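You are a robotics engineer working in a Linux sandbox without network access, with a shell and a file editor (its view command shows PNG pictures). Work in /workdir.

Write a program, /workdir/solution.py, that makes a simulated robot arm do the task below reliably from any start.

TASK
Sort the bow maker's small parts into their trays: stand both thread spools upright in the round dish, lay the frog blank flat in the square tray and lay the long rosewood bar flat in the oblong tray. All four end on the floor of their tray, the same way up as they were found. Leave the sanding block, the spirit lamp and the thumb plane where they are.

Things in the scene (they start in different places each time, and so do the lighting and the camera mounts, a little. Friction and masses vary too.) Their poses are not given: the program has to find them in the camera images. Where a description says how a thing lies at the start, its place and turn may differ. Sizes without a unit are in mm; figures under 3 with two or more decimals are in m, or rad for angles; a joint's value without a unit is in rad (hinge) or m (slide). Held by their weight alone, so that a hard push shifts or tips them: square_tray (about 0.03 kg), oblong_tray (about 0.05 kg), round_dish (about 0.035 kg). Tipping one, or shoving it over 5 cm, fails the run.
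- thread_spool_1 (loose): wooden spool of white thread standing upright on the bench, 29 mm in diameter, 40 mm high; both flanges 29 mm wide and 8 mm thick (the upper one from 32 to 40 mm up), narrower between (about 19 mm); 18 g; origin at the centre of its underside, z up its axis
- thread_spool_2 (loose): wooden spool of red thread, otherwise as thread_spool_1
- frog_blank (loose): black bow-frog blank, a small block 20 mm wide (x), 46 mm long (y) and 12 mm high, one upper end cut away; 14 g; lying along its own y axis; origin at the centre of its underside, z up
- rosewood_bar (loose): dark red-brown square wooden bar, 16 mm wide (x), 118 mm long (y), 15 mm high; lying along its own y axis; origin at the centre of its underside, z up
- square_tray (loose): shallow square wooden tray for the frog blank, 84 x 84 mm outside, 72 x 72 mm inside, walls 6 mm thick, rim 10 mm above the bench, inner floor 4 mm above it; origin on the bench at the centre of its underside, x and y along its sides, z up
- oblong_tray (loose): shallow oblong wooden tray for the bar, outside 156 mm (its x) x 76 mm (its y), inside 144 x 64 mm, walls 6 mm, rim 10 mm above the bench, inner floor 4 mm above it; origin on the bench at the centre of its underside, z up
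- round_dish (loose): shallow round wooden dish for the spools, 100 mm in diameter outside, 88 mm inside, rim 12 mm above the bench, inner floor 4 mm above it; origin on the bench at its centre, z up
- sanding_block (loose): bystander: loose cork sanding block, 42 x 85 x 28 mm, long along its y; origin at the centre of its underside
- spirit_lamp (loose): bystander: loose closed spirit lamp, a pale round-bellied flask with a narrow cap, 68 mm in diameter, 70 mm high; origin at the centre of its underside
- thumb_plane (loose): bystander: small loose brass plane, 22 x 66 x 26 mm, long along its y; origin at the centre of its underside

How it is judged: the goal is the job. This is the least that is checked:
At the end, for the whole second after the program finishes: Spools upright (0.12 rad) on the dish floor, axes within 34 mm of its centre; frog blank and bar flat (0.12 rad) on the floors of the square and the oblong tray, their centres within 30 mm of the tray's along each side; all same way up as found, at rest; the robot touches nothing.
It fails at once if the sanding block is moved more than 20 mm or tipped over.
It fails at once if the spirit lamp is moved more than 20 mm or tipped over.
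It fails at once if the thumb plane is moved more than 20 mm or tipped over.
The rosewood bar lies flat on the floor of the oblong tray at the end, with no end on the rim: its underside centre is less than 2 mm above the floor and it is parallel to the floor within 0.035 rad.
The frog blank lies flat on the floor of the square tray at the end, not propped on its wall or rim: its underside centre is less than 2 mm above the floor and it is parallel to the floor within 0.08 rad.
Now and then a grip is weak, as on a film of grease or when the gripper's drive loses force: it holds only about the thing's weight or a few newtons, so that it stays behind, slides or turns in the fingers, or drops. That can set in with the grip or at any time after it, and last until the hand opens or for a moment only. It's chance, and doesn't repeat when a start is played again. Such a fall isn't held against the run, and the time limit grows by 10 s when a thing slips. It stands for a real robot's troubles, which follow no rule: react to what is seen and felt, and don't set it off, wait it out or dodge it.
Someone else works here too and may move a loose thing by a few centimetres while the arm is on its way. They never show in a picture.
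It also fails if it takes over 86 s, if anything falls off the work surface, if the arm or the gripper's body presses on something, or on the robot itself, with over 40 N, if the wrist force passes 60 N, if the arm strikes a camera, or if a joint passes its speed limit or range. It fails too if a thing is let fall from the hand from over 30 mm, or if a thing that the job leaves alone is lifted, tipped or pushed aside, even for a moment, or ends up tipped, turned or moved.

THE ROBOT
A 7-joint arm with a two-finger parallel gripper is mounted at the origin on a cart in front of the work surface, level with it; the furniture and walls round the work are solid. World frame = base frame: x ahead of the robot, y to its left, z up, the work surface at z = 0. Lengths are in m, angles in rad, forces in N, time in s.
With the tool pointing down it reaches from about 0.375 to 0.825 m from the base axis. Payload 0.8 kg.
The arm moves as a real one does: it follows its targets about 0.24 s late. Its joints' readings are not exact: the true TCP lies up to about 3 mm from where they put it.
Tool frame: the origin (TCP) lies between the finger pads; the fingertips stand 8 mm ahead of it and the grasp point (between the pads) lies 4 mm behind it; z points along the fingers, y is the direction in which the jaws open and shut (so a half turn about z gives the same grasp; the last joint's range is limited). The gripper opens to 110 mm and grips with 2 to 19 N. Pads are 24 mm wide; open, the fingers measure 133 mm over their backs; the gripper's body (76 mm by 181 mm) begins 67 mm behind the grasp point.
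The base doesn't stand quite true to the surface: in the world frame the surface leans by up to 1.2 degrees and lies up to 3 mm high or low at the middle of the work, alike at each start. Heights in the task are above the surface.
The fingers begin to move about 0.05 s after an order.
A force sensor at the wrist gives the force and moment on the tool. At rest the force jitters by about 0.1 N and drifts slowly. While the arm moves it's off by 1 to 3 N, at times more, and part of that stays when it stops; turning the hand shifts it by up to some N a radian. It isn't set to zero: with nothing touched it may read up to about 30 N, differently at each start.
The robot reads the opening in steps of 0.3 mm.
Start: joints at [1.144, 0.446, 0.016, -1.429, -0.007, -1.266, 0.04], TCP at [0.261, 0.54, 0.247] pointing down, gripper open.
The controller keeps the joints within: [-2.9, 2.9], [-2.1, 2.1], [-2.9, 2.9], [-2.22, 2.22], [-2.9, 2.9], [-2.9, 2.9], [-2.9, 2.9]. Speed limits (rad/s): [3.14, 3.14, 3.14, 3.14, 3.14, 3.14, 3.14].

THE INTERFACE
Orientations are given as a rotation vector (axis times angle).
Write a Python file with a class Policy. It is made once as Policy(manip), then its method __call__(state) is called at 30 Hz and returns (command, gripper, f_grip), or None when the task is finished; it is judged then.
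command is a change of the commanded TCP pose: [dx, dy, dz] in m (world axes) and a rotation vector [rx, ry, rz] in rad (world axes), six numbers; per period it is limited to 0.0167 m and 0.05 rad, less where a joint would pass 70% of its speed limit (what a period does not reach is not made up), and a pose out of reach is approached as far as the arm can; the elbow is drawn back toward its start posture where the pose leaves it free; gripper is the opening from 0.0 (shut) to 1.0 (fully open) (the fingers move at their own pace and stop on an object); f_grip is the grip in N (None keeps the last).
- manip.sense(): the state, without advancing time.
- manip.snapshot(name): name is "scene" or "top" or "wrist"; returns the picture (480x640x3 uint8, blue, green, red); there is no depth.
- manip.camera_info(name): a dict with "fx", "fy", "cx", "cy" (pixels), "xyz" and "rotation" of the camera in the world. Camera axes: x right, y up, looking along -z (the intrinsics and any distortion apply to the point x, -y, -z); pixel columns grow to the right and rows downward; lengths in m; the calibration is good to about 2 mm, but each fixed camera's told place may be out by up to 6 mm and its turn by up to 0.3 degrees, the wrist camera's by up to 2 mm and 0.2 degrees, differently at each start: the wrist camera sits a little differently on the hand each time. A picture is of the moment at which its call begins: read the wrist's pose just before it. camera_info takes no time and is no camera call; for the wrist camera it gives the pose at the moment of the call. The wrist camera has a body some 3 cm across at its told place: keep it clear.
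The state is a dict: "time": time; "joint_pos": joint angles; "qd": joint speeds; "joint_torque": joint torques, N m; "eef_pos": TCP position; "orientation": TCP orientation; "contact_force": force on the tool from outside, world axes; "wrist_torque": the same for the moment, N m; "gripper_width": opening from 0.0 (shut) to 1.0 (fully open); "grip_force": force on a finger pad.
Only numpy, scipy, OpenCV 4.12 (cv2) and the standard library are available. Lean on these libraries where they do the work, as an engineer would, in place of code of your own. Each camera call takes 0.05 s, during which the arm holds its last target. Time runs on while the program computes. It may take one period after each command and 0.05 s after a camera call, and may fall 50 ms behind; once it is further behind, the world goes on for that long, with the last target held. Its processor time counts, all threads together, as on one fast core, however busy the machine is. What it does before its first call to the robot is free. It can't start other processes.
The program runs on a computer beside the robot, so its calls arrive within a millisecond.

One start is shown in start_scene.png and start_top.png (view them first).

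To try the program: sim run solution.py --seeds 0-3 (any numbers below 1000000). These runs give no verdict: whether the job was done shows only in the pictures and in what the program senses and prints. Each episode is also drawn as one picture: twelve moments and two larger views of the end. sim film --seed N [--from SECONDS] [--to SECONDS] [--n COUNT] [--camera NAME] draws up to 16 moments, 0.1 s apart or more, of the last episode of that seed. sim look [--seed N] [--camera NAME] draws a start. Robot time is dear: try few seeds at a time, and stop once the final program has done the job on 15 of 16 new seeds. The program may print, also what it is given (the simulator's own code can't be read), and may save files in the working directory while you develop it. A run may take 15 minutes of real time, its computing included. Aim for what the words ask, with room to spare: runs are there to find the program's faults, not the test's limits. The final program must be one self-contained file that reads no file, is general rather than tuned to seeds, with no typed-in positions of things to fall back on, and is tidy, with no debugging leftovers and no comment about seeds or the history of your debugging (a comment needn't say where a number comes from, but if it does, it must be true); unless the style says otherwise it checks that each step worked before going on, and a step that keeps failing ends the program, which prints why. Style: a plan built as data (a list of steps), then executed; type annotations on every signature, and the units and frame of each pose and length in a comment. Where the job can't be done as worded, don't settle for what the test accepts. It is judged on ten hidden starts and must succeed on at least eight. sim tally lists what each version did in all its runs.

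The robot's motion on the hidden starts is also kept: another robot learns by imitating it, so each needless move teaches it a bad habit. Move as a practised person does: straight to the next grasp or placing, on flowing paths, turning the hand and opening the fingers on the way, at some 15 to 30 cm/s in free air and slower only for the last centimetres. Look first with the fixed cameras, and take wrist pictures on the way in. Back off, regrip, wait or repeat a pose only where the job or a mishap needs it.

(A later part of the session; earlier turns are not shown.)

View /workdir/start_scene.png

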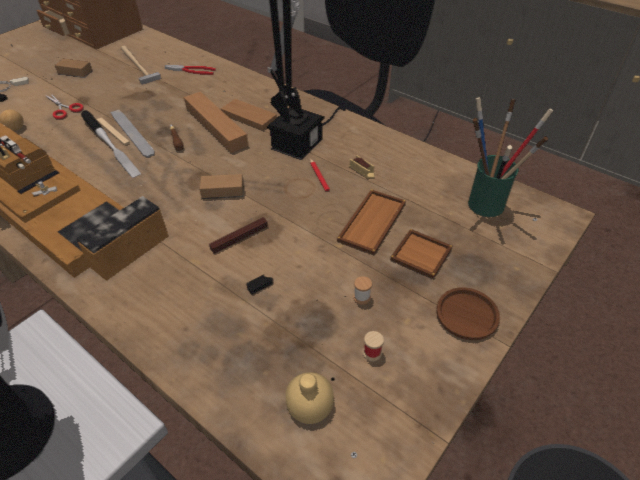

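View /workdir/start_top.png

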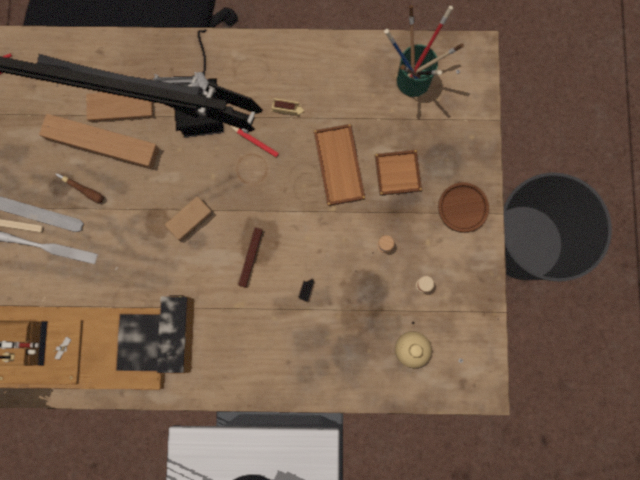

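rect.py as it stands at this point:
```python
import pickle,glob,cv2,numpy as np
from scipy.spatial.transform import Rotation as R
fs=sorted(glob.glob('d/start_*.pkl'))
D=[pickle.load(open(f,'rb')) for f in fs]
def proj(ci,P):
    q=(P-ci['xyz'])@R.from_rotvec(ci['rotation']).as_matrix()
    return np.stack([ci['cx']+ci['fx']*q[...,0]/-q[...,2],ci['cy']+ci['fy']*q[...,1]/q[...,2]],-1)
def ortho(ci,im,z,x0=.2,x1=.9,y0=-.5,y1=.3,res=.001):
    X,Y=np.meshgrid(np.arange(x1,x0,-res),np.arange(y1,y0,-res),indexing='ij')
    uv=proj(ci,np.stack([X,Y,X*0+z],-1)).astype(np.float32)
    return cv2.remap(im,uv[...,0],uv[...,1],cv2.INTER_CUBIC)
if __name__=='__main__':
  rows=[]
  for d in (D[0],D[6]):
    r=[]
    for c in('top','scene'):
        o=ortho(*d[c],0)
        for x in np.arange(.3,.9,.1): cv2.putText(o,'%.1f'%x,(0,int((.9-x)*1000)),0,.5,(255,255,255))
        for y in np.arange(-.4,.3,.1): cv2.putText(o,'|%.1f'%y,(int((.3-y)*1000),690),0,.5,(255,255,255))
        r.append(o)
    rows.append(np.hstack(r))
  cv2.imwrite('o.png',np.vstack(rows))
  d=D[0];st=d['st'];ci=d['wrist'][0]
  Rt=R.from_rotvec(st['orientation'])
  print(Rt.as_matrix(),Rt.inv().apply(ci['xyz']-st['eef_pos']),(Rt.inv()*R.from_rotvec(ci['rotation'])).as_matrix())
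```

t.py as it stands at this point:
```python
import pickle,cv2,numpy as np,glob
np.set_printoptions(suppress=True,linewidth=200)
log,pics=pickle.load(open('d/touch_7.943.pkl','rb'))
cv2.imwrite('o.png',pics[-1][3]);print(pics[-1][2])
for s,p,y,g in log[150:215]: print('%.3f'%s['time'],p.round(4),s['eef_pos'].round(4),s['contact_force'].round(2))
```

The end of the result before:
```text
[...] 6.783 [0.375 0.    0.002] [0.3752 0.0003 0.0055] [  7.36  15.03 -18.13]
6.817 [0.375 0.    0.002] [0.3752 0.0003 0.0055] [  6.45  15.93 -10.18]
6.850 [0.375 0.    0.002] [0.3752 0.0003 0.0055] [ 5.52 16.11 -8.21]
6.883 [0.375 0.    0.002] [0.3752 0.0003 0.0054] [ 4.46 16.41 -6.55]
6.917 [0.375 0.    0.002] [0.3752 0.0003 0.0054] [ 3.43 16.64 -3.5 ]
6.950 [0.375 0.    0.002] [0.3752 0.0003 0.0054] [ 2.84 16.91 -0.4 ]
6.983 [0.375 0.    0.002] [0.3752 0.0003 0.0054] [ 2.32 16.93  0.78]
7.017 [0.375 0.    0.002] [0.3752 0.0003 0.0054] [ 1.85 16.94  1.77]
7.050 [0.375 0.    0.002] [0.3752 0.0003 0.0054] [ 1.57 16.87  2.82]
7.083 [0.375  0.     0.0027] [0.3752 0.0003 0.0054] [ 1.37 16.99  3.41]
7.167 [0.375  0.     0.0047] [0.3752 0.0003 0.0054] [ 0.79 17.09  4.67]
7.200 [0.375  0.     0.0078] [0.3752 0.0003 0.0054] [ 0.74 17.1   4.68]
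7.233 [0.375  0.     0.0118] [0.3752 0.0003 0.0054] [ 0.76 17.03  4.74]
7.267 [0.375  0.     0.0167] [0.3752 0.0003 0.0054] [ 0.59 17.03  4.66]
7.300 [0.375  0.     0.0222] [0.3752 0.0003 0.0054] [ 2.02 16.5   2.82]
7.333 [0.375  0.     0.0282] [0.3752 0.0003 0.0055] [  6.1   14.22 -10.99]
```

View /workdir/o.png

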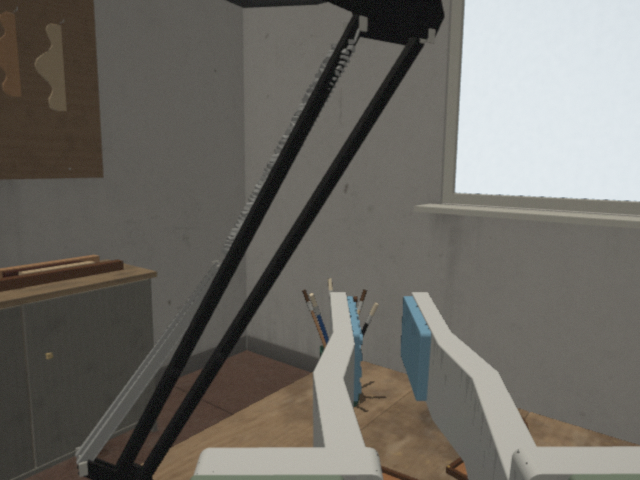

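```bash
cd /workdir; cat > t.py <<'E'
from rect import *
np.set_printoptions(suppress=True,linewidth=200)
def ray(ci,u,v):
    return R.from_rotvec(ci['rotation']).apply([(u-ci['cx'])/ci['fx'],-(v-ci['cy'])/ci['fy'],-1])
log,pics=pickle.load(open('d/touch_7.943.pkl','rb'))
w=pics[-1][2];s=D[0]['scene'][0];t=D[0]['top'][0]
n=np.cross(ray(s,270,100),ray(s,268,0))
for uv in[(425,35),(355,20),(440,10),(290,250),(150,470)]:
  r=ray(w,*uv);k=n@(s['xyz']-w['xyz'])/(n@r);P=w['xyz']+k*r;print(P,proj(t,P))
for f in('d/touch_7.943.pkl','d/fly_7.943.pkl'):
  log,pics=pickle.load(open(f,'rb'))
  for s,p,y,g in log[30:38]: print('%.3f'%s['time'],s['eef_pos'].round(4),s['contact_force'].round(2),s['wrist_torque'].round(2))
log,pics=pickle.load(open('d/touch_7.943.pkl','rb'))
F=np.array([l[0]['contact_force'] for l in log]);T=np.array([l[0]['time'] for l in log])
d=np.linalg.norm(F-F[0],axis=1);print(T[d>3].round(2))
E
python3 t.py; sim film --seed 1 --from 0.6 --to 1.7 --n 12 --camera wrist; sim look --camera foo
```

```text
[ 0.56446188 -0.04085105  0.52204491] [244.55206815 134.92090822]
[ 0.60922177 -0.00156629  0.53331084] [211.81274464  98.59441125]
[ 0.55559672 -0.04936437  0.54237688] [249.64158727 136.50512296]
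[0.64791562 0.03899576 0.33972526] [205.9438259 121.2103474]
[0.74135699 0.128308   0.13837385] [176.42150491 110.29986763]
1.150 [0.2837 0.4613 0.2375] [  2.09  41.1  -22.02] [ 4.62  0.77 -0.25]
1.183 [0.2843 0.4503 0.2358] [ -9.94  23.7  -15.74] [2.3  2.83 0.19]
1.217 [0.2858 0.441  0.2337] [ -6.31  28.13 -20.  ] [2.73 2.39 0.1 ]
1.250 [0.288  0.4322 0.2318] [ -8.    27.53 -19.03] [2.74 2.52 0.11]
1.283 [0.2905 0.4236 0.2301] [ -7.07  27.88 -21.8 ] [2.23 2.19 0.09]
1.317 [0.2966 0.4114 0.228 ] [  7.34  15.96 -26.36] [ 0.33 -0.5  -0.15]
1.350 [0.3032 0.3985 0.2259] [  8.01  16.21 -28.29] [ 0.24 -0.45 -0.14]
1.383 [0.3089 0.3867 0.224 ] [  9.78  16.49 -25.84] [ 0.25 -0.46 -0.15]
1.100 [0.299  0.4386 0.2411] [  8.13  15.53 -26.15] [ 0.33 -0.42 -0.15]
1.133 [0.3018 0.4311 0.2407] [  8.59  16.3  -26.12] [ 0.33 -0.4  -0.15]
1.167 [0.3047 0.4234 0.2402] [  8.52  15.34 -26.43] [ 0.34 -0.42 -0.14]
1.200 [0.3052 0.4178 0.2397] [  0.21  24.24 -26.01] [ 1.76  1.15 -0.04]
1.233 [0.3058 0.4121 0.2392] [  3.19  19.69 -25.74] [ 0.61  0.04 -0.1 ]
1.267 [0.3094 0.4036 0.2388] [  7.04  16.55 -25.75] [ 0.37 -0.37 -0.15]
1.300 [0.3138 0.3941 0.2384] [  6.69  15.18 -26.11] [ 0.31 -0.41 -0.13]
1.333 [0.3181 0.3845 0.2379] [  6.95  15.47 -26.27] [ 0.28 -0.42 -0.13]
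[ 0.95  0.98  1.02  1.05  1.08  1.12  1.15  1.18  1.22  1.25  1.28  6.78  6.82  6.85  6.88  6.92  6.95  6.98  7.02  7.05  7.08  7.17  7.2   7.23  7.27  7.3   7.33  8.63 11.83 11.87 11.9  11.93 11.97
 12.   12.03 12.07 12.1  12.13 12.22 12.25 12.28 12.32 12.35 12.38 17.08 17.12 17.15 17.18 17.22 17.25 17.28 17.32 17.35 17.38 17.47 17.5  17.53 17.57 17.6  17.63]
picture: /workdir/pics/part_0_1.png
refused: cameras: scene, top, wrist
```

View /workdir/pics/part_0_1.png

```bash
cd /workdir; sim film --seed 1 --from 0.6 --to 1.7 --n 6 --camera scene;sim film --seed 1 --from 0.6 --to 1.7 --n 6 --camera top; ls -t pics
```

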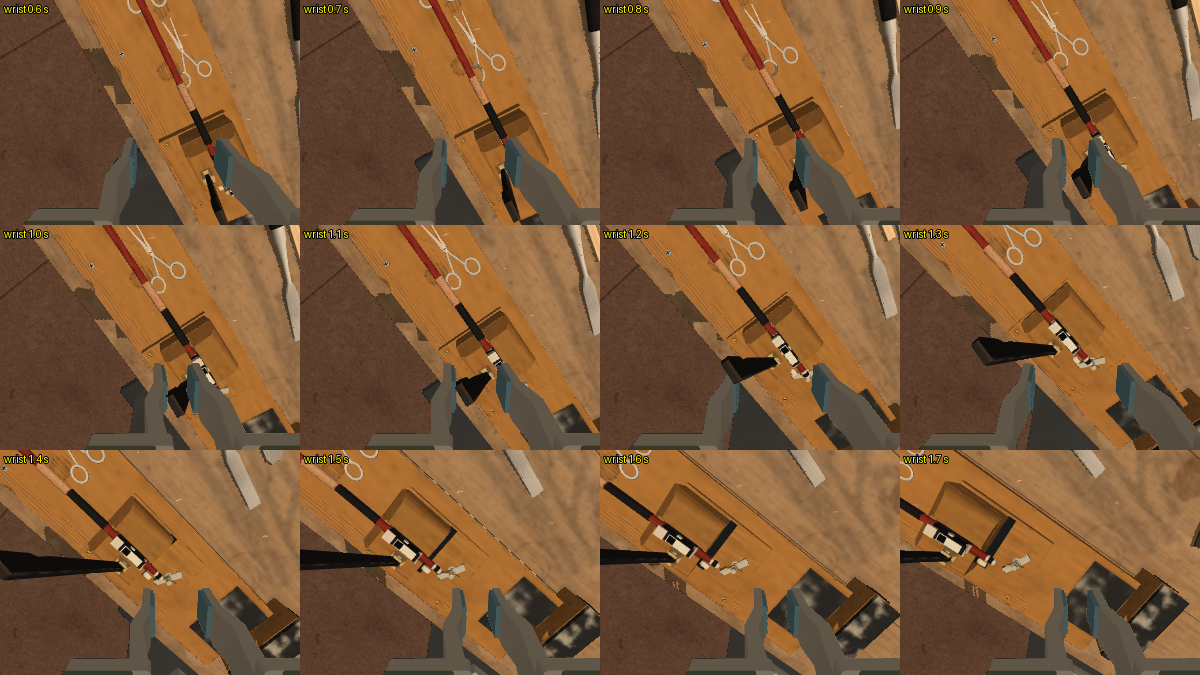

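```text
picture: /workdir/pics/part_1_1.png
picture: /workdir/pics/part_2_1.png
part_2_1.png
part_1_1.png
part_0_1.png
film_20_2.png
film_20_1.png
film_20_0.png
film_17_2.png
film_17_1.png
film_17_0.png
look_1.png
```

```bash
cd /workdir; cat > t.py <<'E'
from rect import *
from scipy.optimize import least_squares
np.set_printoptions(suppress=True,linewidth=200)
log,pics=pickle.load(open('d/touch_7.943.pkl','rb'))
Q=np.array([l[0]['joint_pos'] for l in log[::5]]);P=np.array([l[0]['eef_pos'] for l in log[::5]]);O=R.from_rotvec([l[0]['orientation'] for l in log[::5]])
import itertools
best=[]
for sg in itertools.product([1,-1],repeat=5):
  sg=(1,1)+sg
  r=R.identity(len(Q));Rs=[r]
  for i,a in enumerate('zyzyzyz'):
    r=r*R.from_euler(a,(sg[i]*Q[:,i])[:,None]);Rs.append(r)
  e=(r.inv()*O);best.append(((e*e[0].inv()).magnitude().mean(),sg,Rs,e[0].as_rotvec()))
best.sort(key=lambda b:b[0]);e,sg,Rs,off=best[0];print(e,sg,off)
A=np.stack([Rs[k].apply(v).ravel() for k,v in[(0,[0,0,1]),(2,[0,0,1]),(4,[0,0,1]),(6,[0,0,1]),(1,[0,1,0]),(3,[0,1,0]),(5,[0,1,0]),(3,[1,0,0]),(4,[1,0,0])]],1)
x=np.linalg.lstsq(A,P.ravel(),rcond=None)[0];print(x.round(4),np.abs(A@x-P.ravel()).max())
def ray(ci,u,v):
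    return R.from_rotvec(ci['rotation']).apply([(u-ci['cx'])/ci['fx'],-(v-ci['cy'])/ci['fy'],-1])
log,pics=pickle.load(open('d/fly_7.943.pkl','rb'))
W=[p for p in pics if p[0]=='wrist']
c,st,ci,im=W[-1]
Rt=R.from_rotvec(st['orientation'])
o=cv2.resize(im[240:],None,fx=3,fy=3)
for sy in(-1,1):
 for x in(-.012,.012):
  for z in(.008,-.004,-.016):
    uv=proj(ci,st['eef_pos']+Rt.apply([x,sy*.055,z]));cv2.circle(o,(int(uv[0]*3),int((uv[1]-240)*3)),3,(0,0,255),-1)
c,st,ci,im=W[3]
res=ortho(ci,im,.006,.34,.44,-.32,-.22,.0002)
log,pics=pickle.load(open('d/fly_2.310.pkl','rb'))
c,st,ci,im=[p for p in pics if p[0]=='wrist'][3]
res2=ortho(ci,im,.01,.37,.47,-.14,-.04,.0002)
cv2.imwrite('o.png',np.vstack([o,cv2.copyMakeBorder(np.hstack([res[:500,:500],res2[:500,:500]]),0,0,0,920,0)]))
E
python3 t.py
```

View /workdir/o.png

```text
5.131115547223233e-16 (1, 1, 1, -1, 1, -1, 1) [ 0.         -0.          3.14159265]
[ 0.2302  0.4682  0.4157  0.2811  0.0644 -0.0504 -0.0349 -0.     -0.    ] 1.1657341758564144e-15
```

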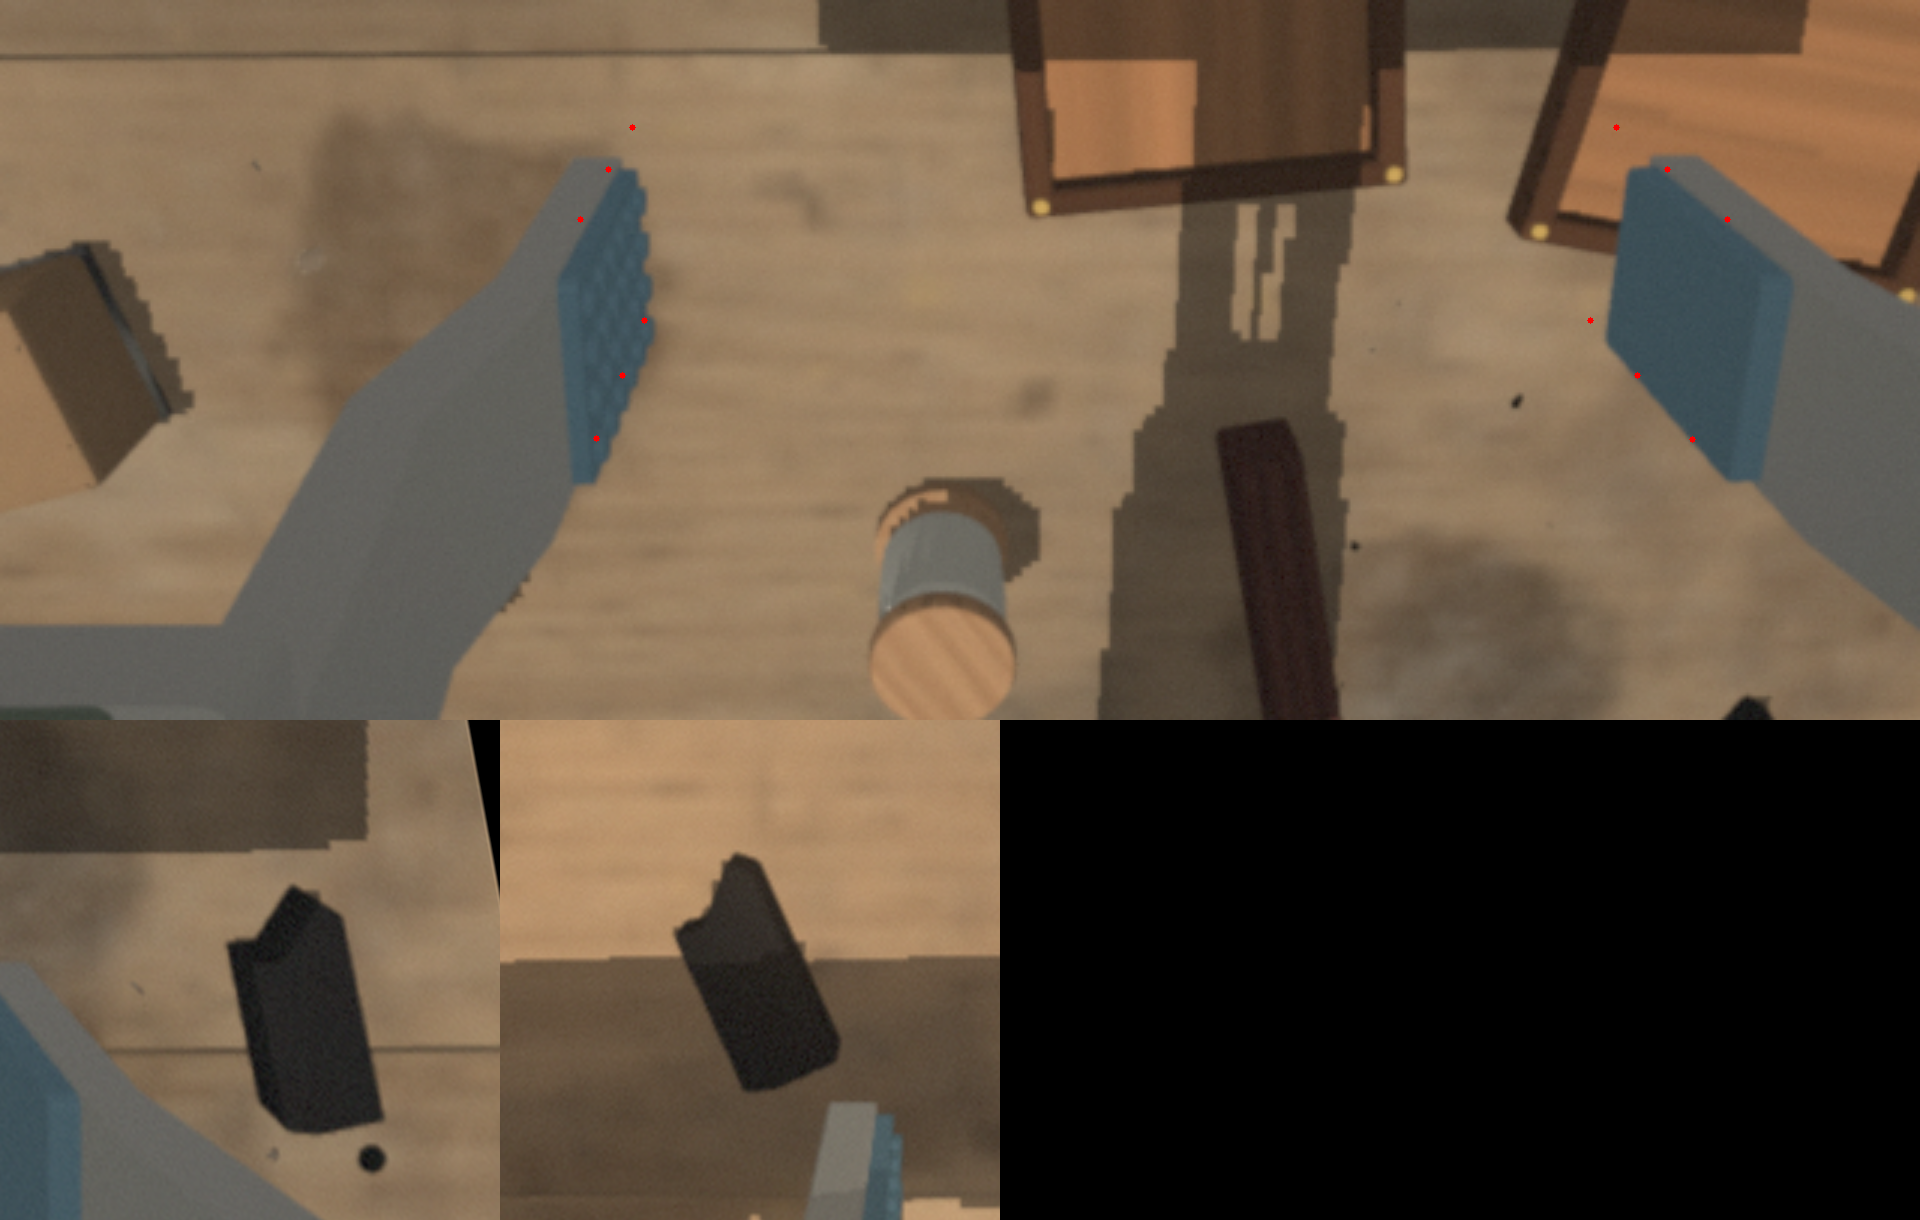

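```bash
cd /workdir; cat > solution.py <<'E'
"""Sort a bow maker's small parts into their trays.

The fixed cameras find everything once, a list of steps is planned from that, and
the steps are executed while the wrist camera keeps the things' poses up to date.

Units: m, rad, N, s. Unless a comment names another frame, positions are in the
bench frame: the world frame tilted and shifted so that the bench top is z = 0.
A hand pose is (x, y, z, yaw): the point midway between the fingertips and the
heading of the tool's x axis, with the fingers pointing straight at the bench.
"""
from __future__ import annotations

import itertools
from collections import Counter
from dataclasses import dataclass, field
from typing import Any, Callable, Iterator, Optional

import cv2
import numpy as np
from numpy.lib.stride_tricks import sliding_window_view
from scipy.optimize import least_squares
from scipy.spatial.transform import Rotation

Array = np.ndarray
Routine = Iterator[None]  # a generator that yields once per control period

# ------------------------------------------------------------------ the station
# The bench top in the world frame, from touching it with the fingertips.
BENCH_ORIGIN = np.array([0.0, 0.0, -0.0076])  # m
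BENCH_LEAN = Rotation.from_rotvec([0.0068, -0.0136, 0.0])  # rad
WORK_CENTRE = np.array([0.50, -0.14])  # m, middle of the area that is searched
WORK_HALF = np.array([0.28, 0.33])  # m, half its extent in x and y
# The way in from the start pose leads over the post on the bow jig, then down
# past the jig's end, short of the desk lamp's arm.
OVER_POST = 0.295  # m, fingertip height
GATEWAY = np.array([0.42, 0.10, 0.13, 0.0])  # hand pose (m, m, m, rad)

# --------------------------------------------------------------------- the hand
TIP_AHEAD = 0.008  # m, fingertips ahead of the TCP
FULL_OPENING = 0.110  # m
FINGER_WIDTH = 0.024  # m, along tool x
FINGER_THICKNESS = 0.0115  # m, along tool y
GRIP_FORCE = 14.0  # N
MAX_STEP, MAX_TURN = 0.016, 0.045  # m and rad per control period

# --------------------------------------------------------------------- the job
TRAY_FLOOR = 0.004  # m, above the bench
TRAY_WALL = 0.006  # m, thickness
TIP_CLEARANCE = 0.0025  # m, fingertips above what lies under them
EMPTY_LEVEL = 0.065  # m, least fingertip height of the travelling empty hand
CARRY_LEVEL = 0.033  # m, least height of a carried part's underside
HEADROOM = 0.018  # m, kept above things that are passed over
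SPOOL_SLOT = 0.020  # m, from the dish's centre to a spool's axis
TRAVEL_SPEED, LIFT_SPEED, SINK_SPEED, TOUCH_SPEED = 0.27, 0.20, 0.15, 0.03  # m/s
TURN_SPEED = 1.1  # rad/s
TOUCH_ZONE = 0.007  # m, the slow end of a descent
TOUCH_FORCE, KNOCK_FORCE = 5.0, 18.0  # N
PICTURE_GAP = 0.22  # s, between wrist pictures
MAX_MISHAPS = 4  # per part


class Mishap(Exception):
    """A step did not work; the message says why."""


def wrap(angle: float, period: float) -> float:
    """The equivalent of an angle (rad) modulo a period (rad) that is nearest zero."""
    return (angle + period / 2) % period - period / 2


def turn(yaw: float) -> Array:
    """The plane rotation by yaw (rad)."""
    return np.array([[np.cos(yaw), -np.sin(yaw)], [np.sin(yaw), np.cos(yaw)]])


def at_height(xy: Array, z: Array | float) -> Array:
    """Points (m) of shape (..., 3) from their xy and their heights."""
    return np.concatenate([xy, np.broadcast_to(z, xy.shape[:-1])[..., None]], axis=-1)


# ---------------------------------------------------------------------- things
# A colour is (log R/G, log G/B, log G) less the bare bench's. The first two
# hardly change in a shadow.
@dataclass(frozen=True)
class Kind:
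    """An upright prism or cylinder, and how it looks. Lengths in m."""

    length: float  # along its yaw
    width: float
    height: float
    period: float  # rad, the turn after which it looks the same; 0 if round
    # Rows weigh the colour so that crossing the outline inward gives a step of
    # at least 1. With several rows the step may have any direction.
    contrast: tuple[tuple[float, float, float], ...]
    darkest: tuple[float, float, float]  # bounds on the colour inside the outline
    lightest: tuple[float, float, float]
    waist: float = 0.0  # height below which the outline does not hold
    hollow: bool = False

    def outline(self) -> tuple[Array, Array]:
        """Points (m) round the footprint and their outward normals, in its own frame."""
        if not self.period:
            angles = np.arange(32) * np.pi / 16
            normals = np.column_stack([np.cos(angles), np.sin(angles)])
            return normals * self.width / 2, normals
        normals = np.repeat([[1.0, 0], [0, 1], [-1, 0], [0, -1]], 10, axis=0)
        along = np.tile(np.linspace(-0.8, 0.8, 10), 4)[:, None] * normals[:, ::-1]
        return (normals + along) * [self.length / 2, self.width / 2], normals


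ANY_CONTRAST = ((18.0, 0.0, 0.0), (0.0, 18.0, 0.0), (0.0, 0.0, 5.0))
REDDER = ((10.0, 0.0, 0.0),)
SPOOL = Kind(0.029, 0.029, 0.040, 0.0, ANY_CONTRAST, (-0.3, -0.2, -1.2), (0.22, 0.3, 2.0), waist=0.032)
FROG = Kind(0.043, 0.020, 0.012, np.pi, ((0.0, -2.0, -0.8),), (-1.0, -1.0, -5.0), (0.1, -0.1, -0.8))
BAR = Kind(0.118, 0.016, 0.015, np.pi, ((6.0, -6.0, 0.0),), (0.08, -0.5, -4.0), (1.0, 0.08, -0.4))
SQUARE = Kind(0.084, 0.084, 0.010, np.pi / 2, REDDER, (0.08, 0.08, -1.5), (0.5, 0.6, 1.0), hollow=True)
OBLONG = Kind(0.156, 0.076, 0.010, np.pi, REDDER, (0.08, 0.08, -1.5), (0.5, 0.6, 1.0), hollow=True)
DISH = Kind(0.100, 0.100, 0.012, 0.0, REDDER, (0.1, -0.15, -3.0), (0.6, 0.25, -0.3), hollow=True)
LAMP = Kind(0.068, 0.068, 0.030, 0.0, ((-8.0, 8.0, 0.0),), (-0.4, 0.05, -1.5), (0.05, 0.7, 2.0), waist=0.025)
BLOCK = Kind(0.085, 0.042, 0.028, np.pi, ANY_CONTRAST, (-0.1, -0.12, -1.0), (0.1, 0.15, 0.6))
LAMP_TOP = 0.070  # m; LAMP describes the belly, which gives the outline

KINDS = {"square tray": SQUARE, "oblong tray": OBLONG, "round dish": DISH,
         "frog blank": FROG, "rosewood bar": BAR, "spool A": SPOOL, "spool B": SPOOL,
         "spirit lamp": LAMP, "sanding block": BLOCK}
HOMES = {"frog blank": "square tray", "rosewood bar": "oblong tray",
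         "spool A": "round dish", "spool B": "round dish"}


@dataclass
class Thing:
    """What is believed about one thing on the bench."""

    name: str
    kind: Kind
    xy: Array  # m, centre
    yaw: float = 0.0  # rad, heading of its length
    base: float = 0.0  # m, height of its underside
    seen: float = -np.inf  # s, when the wrist camera last found it

    @property
    def top(self) -> float:
        """Height (m) of its highest point."""
        return LAMP_TOP if self.kind is LAMP else self.base + self.kind.height

    def footprint(self) -> Array:
        """Points (m) round its footprint."""
        return self.xy + self.kind.outline()[0] @ turn(self.yaw).T

    def distance(self, points: Array) -> Array:
        """Distance (m) of xy points from its footprint, negative inside."""
        local = (points - self.xy) @ turn(self.yaw)
        if not self.kind.period:
            return np.linalg.norm(local, axis=-1) - self.kind.width / 2
        beyond = np.abs(local) - [self.kind.length / 2, self.kind.width / 2]
        return np.linalg.norm(np.maximum(beyond, 0), axis=-1) + np.minimum(beyond.max(-1), 0)

    def height_under(self, points: Array, margin: float) -> float:
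        """Its greatest height (m) within margin (m) of any of the xy points."""
        distance = self.distance(points)
        if distance.min() > margin:
            return 0.0
        if self.kind.hollow and distance.max() < -TRAY_WALL - margin:
            return TRAY_FLOOR
        return self.top


def relief(things: list[Thing], points: Array, margin: float) -> float:
    """The greatest height (m) of any of the things within margin (m) of the xy points."""
    return max((thing.height_under(points, margin) for thing in things), default=0.0)


# ---------------------------------------------------------------------- vision
class View:
    """One picture, looked up by points of the bench frame."""

    def __init__(self, info: dict[str, Any], picture: Array, things: list[Thing],
                 hidden: Optional[list[Array]] = None) -> None:
        """hidden: the corners (m) of convex bodies that block the view."""
        self.eye = BENCH_LEAN.inv().apply(info["xyz"] - BENCH_ORIGIN)  # m
        self.axes = (BENCH_LEAN.inv() * Rotation.from_rotvec(info["rotation"])).as_matrix()
        self.focal = np.array([-info["fx"], info["fy"]])  # pixels
        self.centre = np.array([info["cx"], info["cy"]])  # pixels
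        clear = np.ones(picture.shape[:2], np.float32)
        for corners in hidden or []:
            cv2.fillConvexPoly(clear, cv2.convexHull(self.project(corners).astype(np.int32)), 0.0)
        self.layers = cv2.merge([cv2.GaussianBlur(picture.astype(np.float32), (3, 3), 0), clear])
        self.bench = np.zeros(3, np.float32)
        self.bench = self.bench_colour(things)

    def project(self, points: Array) -> Array:
        """Pixel (column, row) of points (m)."""
        local = (points - self.eye) @ self.axes
        return self.centre + self.focal * local[..., :2] / np.minimum(local[..., 2:], -1e-3)

    def sample(self, points: Array) -> tuple[Array, Array]:
        """The colours at a 2-D array of points (m), and which of them are in sight."""
        values = cv2.remap(self.layers, self.project(points).astype(np.float32), None, cv2.INTER_LINEAR)
        blue, green, red = cv2.split(cv2.log(values + 3.0))[:3]
        return cv2.merge([red - green, green - blue, green]) - self.bench, values[..., 3] > 0.99

    def bench_colour(self, things: list[Thing]) -> Array:
        """The colour of the bare, unshaded bench."""
        xy = grid(WORK_CENTRE, WORK_HALF, 0.012)
        colours, bare = self.sample(at_height(xy, 0.0))
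        for thing in things:
            bare &= thing.distance(xy) > 0.008
        if not bare.any():
            return self.bench
        return np.append(np.median(colours[bare, :2], axis=0),
                         np.percentile(colours[bare, 2], 70)).astype(np.float32)


def grid(centre: Array, half: Array, cell: float) -> Array:
    """xy points (m) cell apart that cover centre +- half; x grows with the first index."""
    axes = [c + cell * np.arange(-n, n + 1) for c, n in zip(centre, np.round(half / cell))]
    return np.stack(np.meshgrid(*axes, indexing="ij"), axis=-1)


def silhouette(view: View, thing: Thing, xy: Array, yaw: float) -> tuple[Array, Array]:
    """The thing's outline as the camera sees it at a pose: points (m) and xy normals."""
    points, normals = (part @ turn(yaw).T for part in thing.kind.outline())
    facing = np.sum(normals * (view.eye[:2] - xy - points), axis=1) > 0
    heights = thing.base + np.where(facing, thing.kind.waist, thing.kind.height)
    return at_height(xy + points, heights), normals


def step_size(steps: Array) -> Array:
    """Strength of inward colour steps that were weighed by Kind.contrast (last axis)."""
    return steps[..., 0] if steps.shape[-1] == 1 else np.sqrt(np.einsum("...k,...k", steps, steps))


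def match(view: View, thing: Thing, xy: Array, yaws: Array, cell: float) -> tuple[Array, Array]:
    """Score (0 to 1) of the thing at each point of a grid (m), and the best of the yaws there."""
    kind, rows, columns = thing.kind, *xy.shape[:2]
    centre, level = xy[rows // 2, columns // 2], thing.base + kind.height
    pad = int((np.hypot(kind.length, kind.width) / 2 + 1.5 * (kind.height - kind.waist)) / cell) + 2
    plane = grid(centre, (np.array([rows // 2, columns // 2]) + pad) * cell, cell)
    colours, clear = view.sample(at_height(plane, level))
    clear = cv2.erode(clear.astype(np.float32), np.ones((3, 3)))

    # One map of edge strength for each of 16 outward directions, and one of colour.
    weighed = cv2.GaussianBlur(colours @ np.float32(kind.contrast).T, (3, 3), 0)
    slope_x, slope_y = (np.atleast_3d(cv2.Sobel(weighed, -1, *order, scale=-0.4))
                        for order in ((0, 1), (1, 0)))
    edges = np.stack([step_size(slope_x * np.float32(np.cos(a)) + slope_y * np.float32(np.sin(a)))
                      for a in np.arange(16) * np.pi / 8])
    edges = np.clip(edges - 0.7 * np.abs(np.roll(edges, 4, axis=0)), 0, 1) * clear
    fitting = cv2.inRange(cv2.blur(colours, (3, 3)), kind.darkest, kind.lightest) * clear / 255
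    edges, fitting, clear = (sliding_window_view(m, (rows, columns), axis=(-2, -1))
                             for m in (edges, fitting, clear))

    scores = []
    for yaw in yaws:
        points, normals = silhouette(view, thing, centre, yaw)
        rays = points - view.eye
        offsets = view.eye[:2] + rays[:, :2] * (level - view.eye[2]) / rays[:, 2:] - centre
        i, j = np.clip(np.round(offsets / cell).astype(int) + pad, 0, 2 * pad).T
        bins = np.round(np.arctan2(normals[:, 1], normals[:, 0]) * 8 / np.pi).astype(int) % 16
        outline = edges[bins, i, j].sum(0) / np.maximum(clear[i, j].sum(0), 0.45 * len(i))
        i, j = np.round(0.6 * offsets[::2] / cell).astype(int).T + pad
        inside = fitting[i, j].sum(0) / np.maximum(clear[i, j].sum(0), 0.3 * len(i))
        scores.append(outline * (0.4 + 0.6 * inside))
    return np.max(scores, axis=0), yaws[np.argmax(scores, axis=0)]


def refine(view: View, thing: Thing, xy: Array, yaw: float) -> tuple[Array, float]:
    """Fit the silhouette to the picture's edges, starting from a pose (m, rad) nearby."""
    pixel = float(np.linalg.norm(view.eye - np.append(xy, thing.top))) / view.focal[1]  # m
    reach = max(0.004, 3 * pixel)  # m, searched to either side of the outline
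    offsets = np.linspace(-reach, reach, 25)
    for _ in range(3):
        points, normals = silhouette(view, thing, xy, yaw)
        colours, clear = view.sample(points[:, None] + offsets[:, None] * at_height(normals, 0.0)[:, None])
        weighed = colours @ np.float32(thing.kind.contrast).T
        strength = step_size(weighed[:, :-4] - weighed[:, 4:])
        usable = clear.all(axis=1) & (strength.max(axis=1) > 0.4)
        if usable.sum() < 8:
            break
        gaps = offsets[2:-2][strength.argmax(axis=1)][usable]
        arms = (points[usable, :2] - xy) @ turn(np.pi / 2).T / thing.kind.length
        jacobian = np.column_stack([normals[usable], np.sum(arms * normals[usable], axis=1)])
        # The damping rows hold still whatever the visible edges leave undecided.
        system = np.vstack([jacobian, 0.4 * np.eye(3)])
        wanted = np.append(gaps, np.zeros(3)) / pixel
        shift = pixel * least_squares(lambda s: system @ s - wanted, np.zeros(3), lambda s: system.copy(),
                                      loss="soft_l1", max_nfev=6).x
        xy, yaw = xy + shift[:2], yaw + shift[2] / thing.kind.length
    return xy, yaw


def thread_seen(view: View, xy: Array, base: float) -> Array:
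    """How surely (0 to 1) an oblique view shows thread where a spool at each xy (m) has it."""
    toward = view.eye[:2] - xy
    toward /= np.linalg.norm(toward, axis=-1, keepdims=True)
    colours, clear = view.sample(at_height(xy + 0.010 * toward, base + 0.016))
    return np.clip(-cv2.blur(colours[..., 1], (3, 3)) / 0.15, 0, 1) * clear


def locate(views: list[View], thing: Thing, others: list[Thing], centre: Array, half: Array,
           swing: float, least: float) -> bool:
    """Look for a thing within centre +- half (m) and its yaw +- swing (rad); update it if found.

    The pose comes from the first view. A second, oblique view helps to tell a spool from a stain.
    """
    kind = thing.kind
    cell = 0.002 if half.max() < 0.1 or kind is SPOOL else 0.003  # m
    xy = grid(centre, half, cell)
    pitch = 3.0 * cell / kind.length  # rad
    count = int(min(swing, kind.period / 2) / pitch + 0.5)
    score, yaws = match(views[0], thing, xy, thing.yaw + pitch * np.arange(-count, count + 1), cell)
    if kind is SPOOL and len(views) > 1:
        oblique = match(views[1], thing, xy, np.zeros(1), cell)[0]
        oblique *= 0.3 + 0.7 * thread_seen(views[1], xy, thing.base)
        score = np.sqrt(score * cv2.dilate(oblique, np.ones((15, 15))))
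    for other in others:
        if kind.hollow or not other.kind.hollow:
            score[other.distance(xy) < kind.width / 4] = 0
    remoteness = np.linalg.norm((xy - centre) / half.max(), axis=-1)
    best = np.unravel_index(np.argmax(score - 0.08 * remoteness), score.shape)
    thing.score = score[best]  #DEV
    if score[best] < least:
        return False
    thing.xy, thing.yaw = refine(views[0], thing, xy[best], float(yaws[best]))
    return True
E
cat > tv.py <<'E'
import pickle,glob,time,sys
from solution import *
cv2.setNumThreads(1)
np.set_printoptions(suppress=True,linewidth=200,precision=2)
def draw(im,v,t,col=(0,255,0),k=1):
    for p in v.project(silhouette(v,t,t.xy,t.yaw)[0]): cv2.circle(im,tuple(np.round((p+.5)*k-.5).astype(int)),1,col,-1)
def survey(top,scene):
    V=[View(*top,[]),View(*scene,[])];T=[];tt=[]
    for n,k in KINDS.items():
        t0=time.process_time();t=Thing(n,k,WORK_CENTRE);locate(V,t,T,WORK_CENTRE,WORK_HALF,np.pi,0);T.append(t);tt.append(time.process_time()-t0)
    return V,T,np.array(tt)
if __name__=='__main__':
  ims=[];C={}
  for f in sorted(glob.glob('d/start*')):
    d=pickle.load(open(f,'rb'));V,T,tt=survey(d['top'],d['scene'])
    print(np.array([t.score for t in T]),tt)
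    im=d['top'][1].copy()
    for t in T:
        draw(im,V[0],t);C.setdefault(t.name,[]).append(np.median(V[0].sample(at_height(t.xy+(t.footprint()-t.xy)*.5,t.kind.height)[None])[0][0],0))
    ims.append(im[90:400,150:520])
  for n in C: print(n,np.min(C[n],0),np.max(C[n],0))
  cv2.imwrite('o.png',cv2.resize(np.vstack([np.hstack(ims[i:i+4]) for i in range(0,12,4)]),None,fx=1.3,fy=1.3))
E
OMP_NUM_THREADS=1 python3 tv.py
```

View /workdir/o.png

```text
[1.   0.99 1.   0.73 0.93 0.98 0.89 0.99 0.93] [0.13 0.33 0.04 0.09 0.2  0.18 0.23 0.05 0.16]
[0.98 1.   1.   0.65 0.95 0.96 0.95 0.95 0.92] [0.09 0.23 0.03 0.09 0.18 0.16 0.16 0.04 0.14]
[1.   0.99 1.   0.62 0.93 0.95 0.95 0.99 0.95] [0.09 0.22 0.03 0.08 0.17 0.15 0.15 0.03 0.16]
[1.   0.99 1.   0.65 0.93 0.94 0.91 0.98 0.96] [0.08 0.21 0.03 0.07 0.19 0.16 0.16 0.04 0.15]
[0.99 0.99 1.   0.67 0.95 0.97 0.96 0.97 0.95] [0.09 0.29 0.04 0.1  0.2  0.16 0.17 0.04 0.18]
[0.94 0.98 1.   0.46 0.83 0.98 0.96 0.99 0.93] [0.09 0.26 0.03 0.1  0.18 0.14 0.15 0.03 0.15]
[1.   1.   1.   0.71 0.93 0.91 0.92 0.97 0.98] [0.08 0.29 0.04 0.08 0.21 0.18 0.16 0.06 0.19]
[0.94 0.98 1.   0.71 0.94 0.98 0.93 0.96 0.9 ] [0.08 0.26 0.03 0.09 0.2  0.16 0.16 0.04 0.17]
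[0.98 1.   1.   0.7  0.91 0.93 0.89 0.99 0.96] [0.08 0.23 0.03 0.09 0.17 0.16 0.19 0.03 0.17]
[1.   1.   1.   0.21 0.9  0.91 0.84 0.9  0.89] [0.08 0.21 0.03 0.08 0.18 0.15 0.16 0.03 0.15]
[1.   1.   1.   0.67 0.94 0.93 0.92 0.97 0.9 ] [0.08 0.24 0.03 0.08 0.21 0.17 0.15 0.03 0.17]
[1.   1.   1.   0.68 0.94 0.93 0.9  0.99 0.97] [0.08 0.24 0.03 0.07 0.19 0.15 0.16 0.03 0.18]
square tray [ 0.1   0.14 -0.14] [0.18 0.18 0.03]
oblong tray [ 0.11  0.13 -0.12] [0.18 0.18 0.04]
round dish [ 0.2   0.1  -0.72] [ 0.29  0.13 -0.51]
frog blank [-0.21 -0.35 -2.69] [ 0.01 -0.06 -0.9 ]
rosewood bar [ 0.23 -0.07 -1.  ] [ 0.37 -0.02 -0.73]
spool A [-0.2  -0.06  0.12] [0.06 0.06 0.35]
spool B [-0.12 -0.05  0.1 ] [0.05 0.06 0.36]
spirit lamp [-0.1   0.07  0.21] [-0.05  0.08  0.27]
sanding block [ 0.04  0.05 -0.01] [0.04 0.06 0.04]
```

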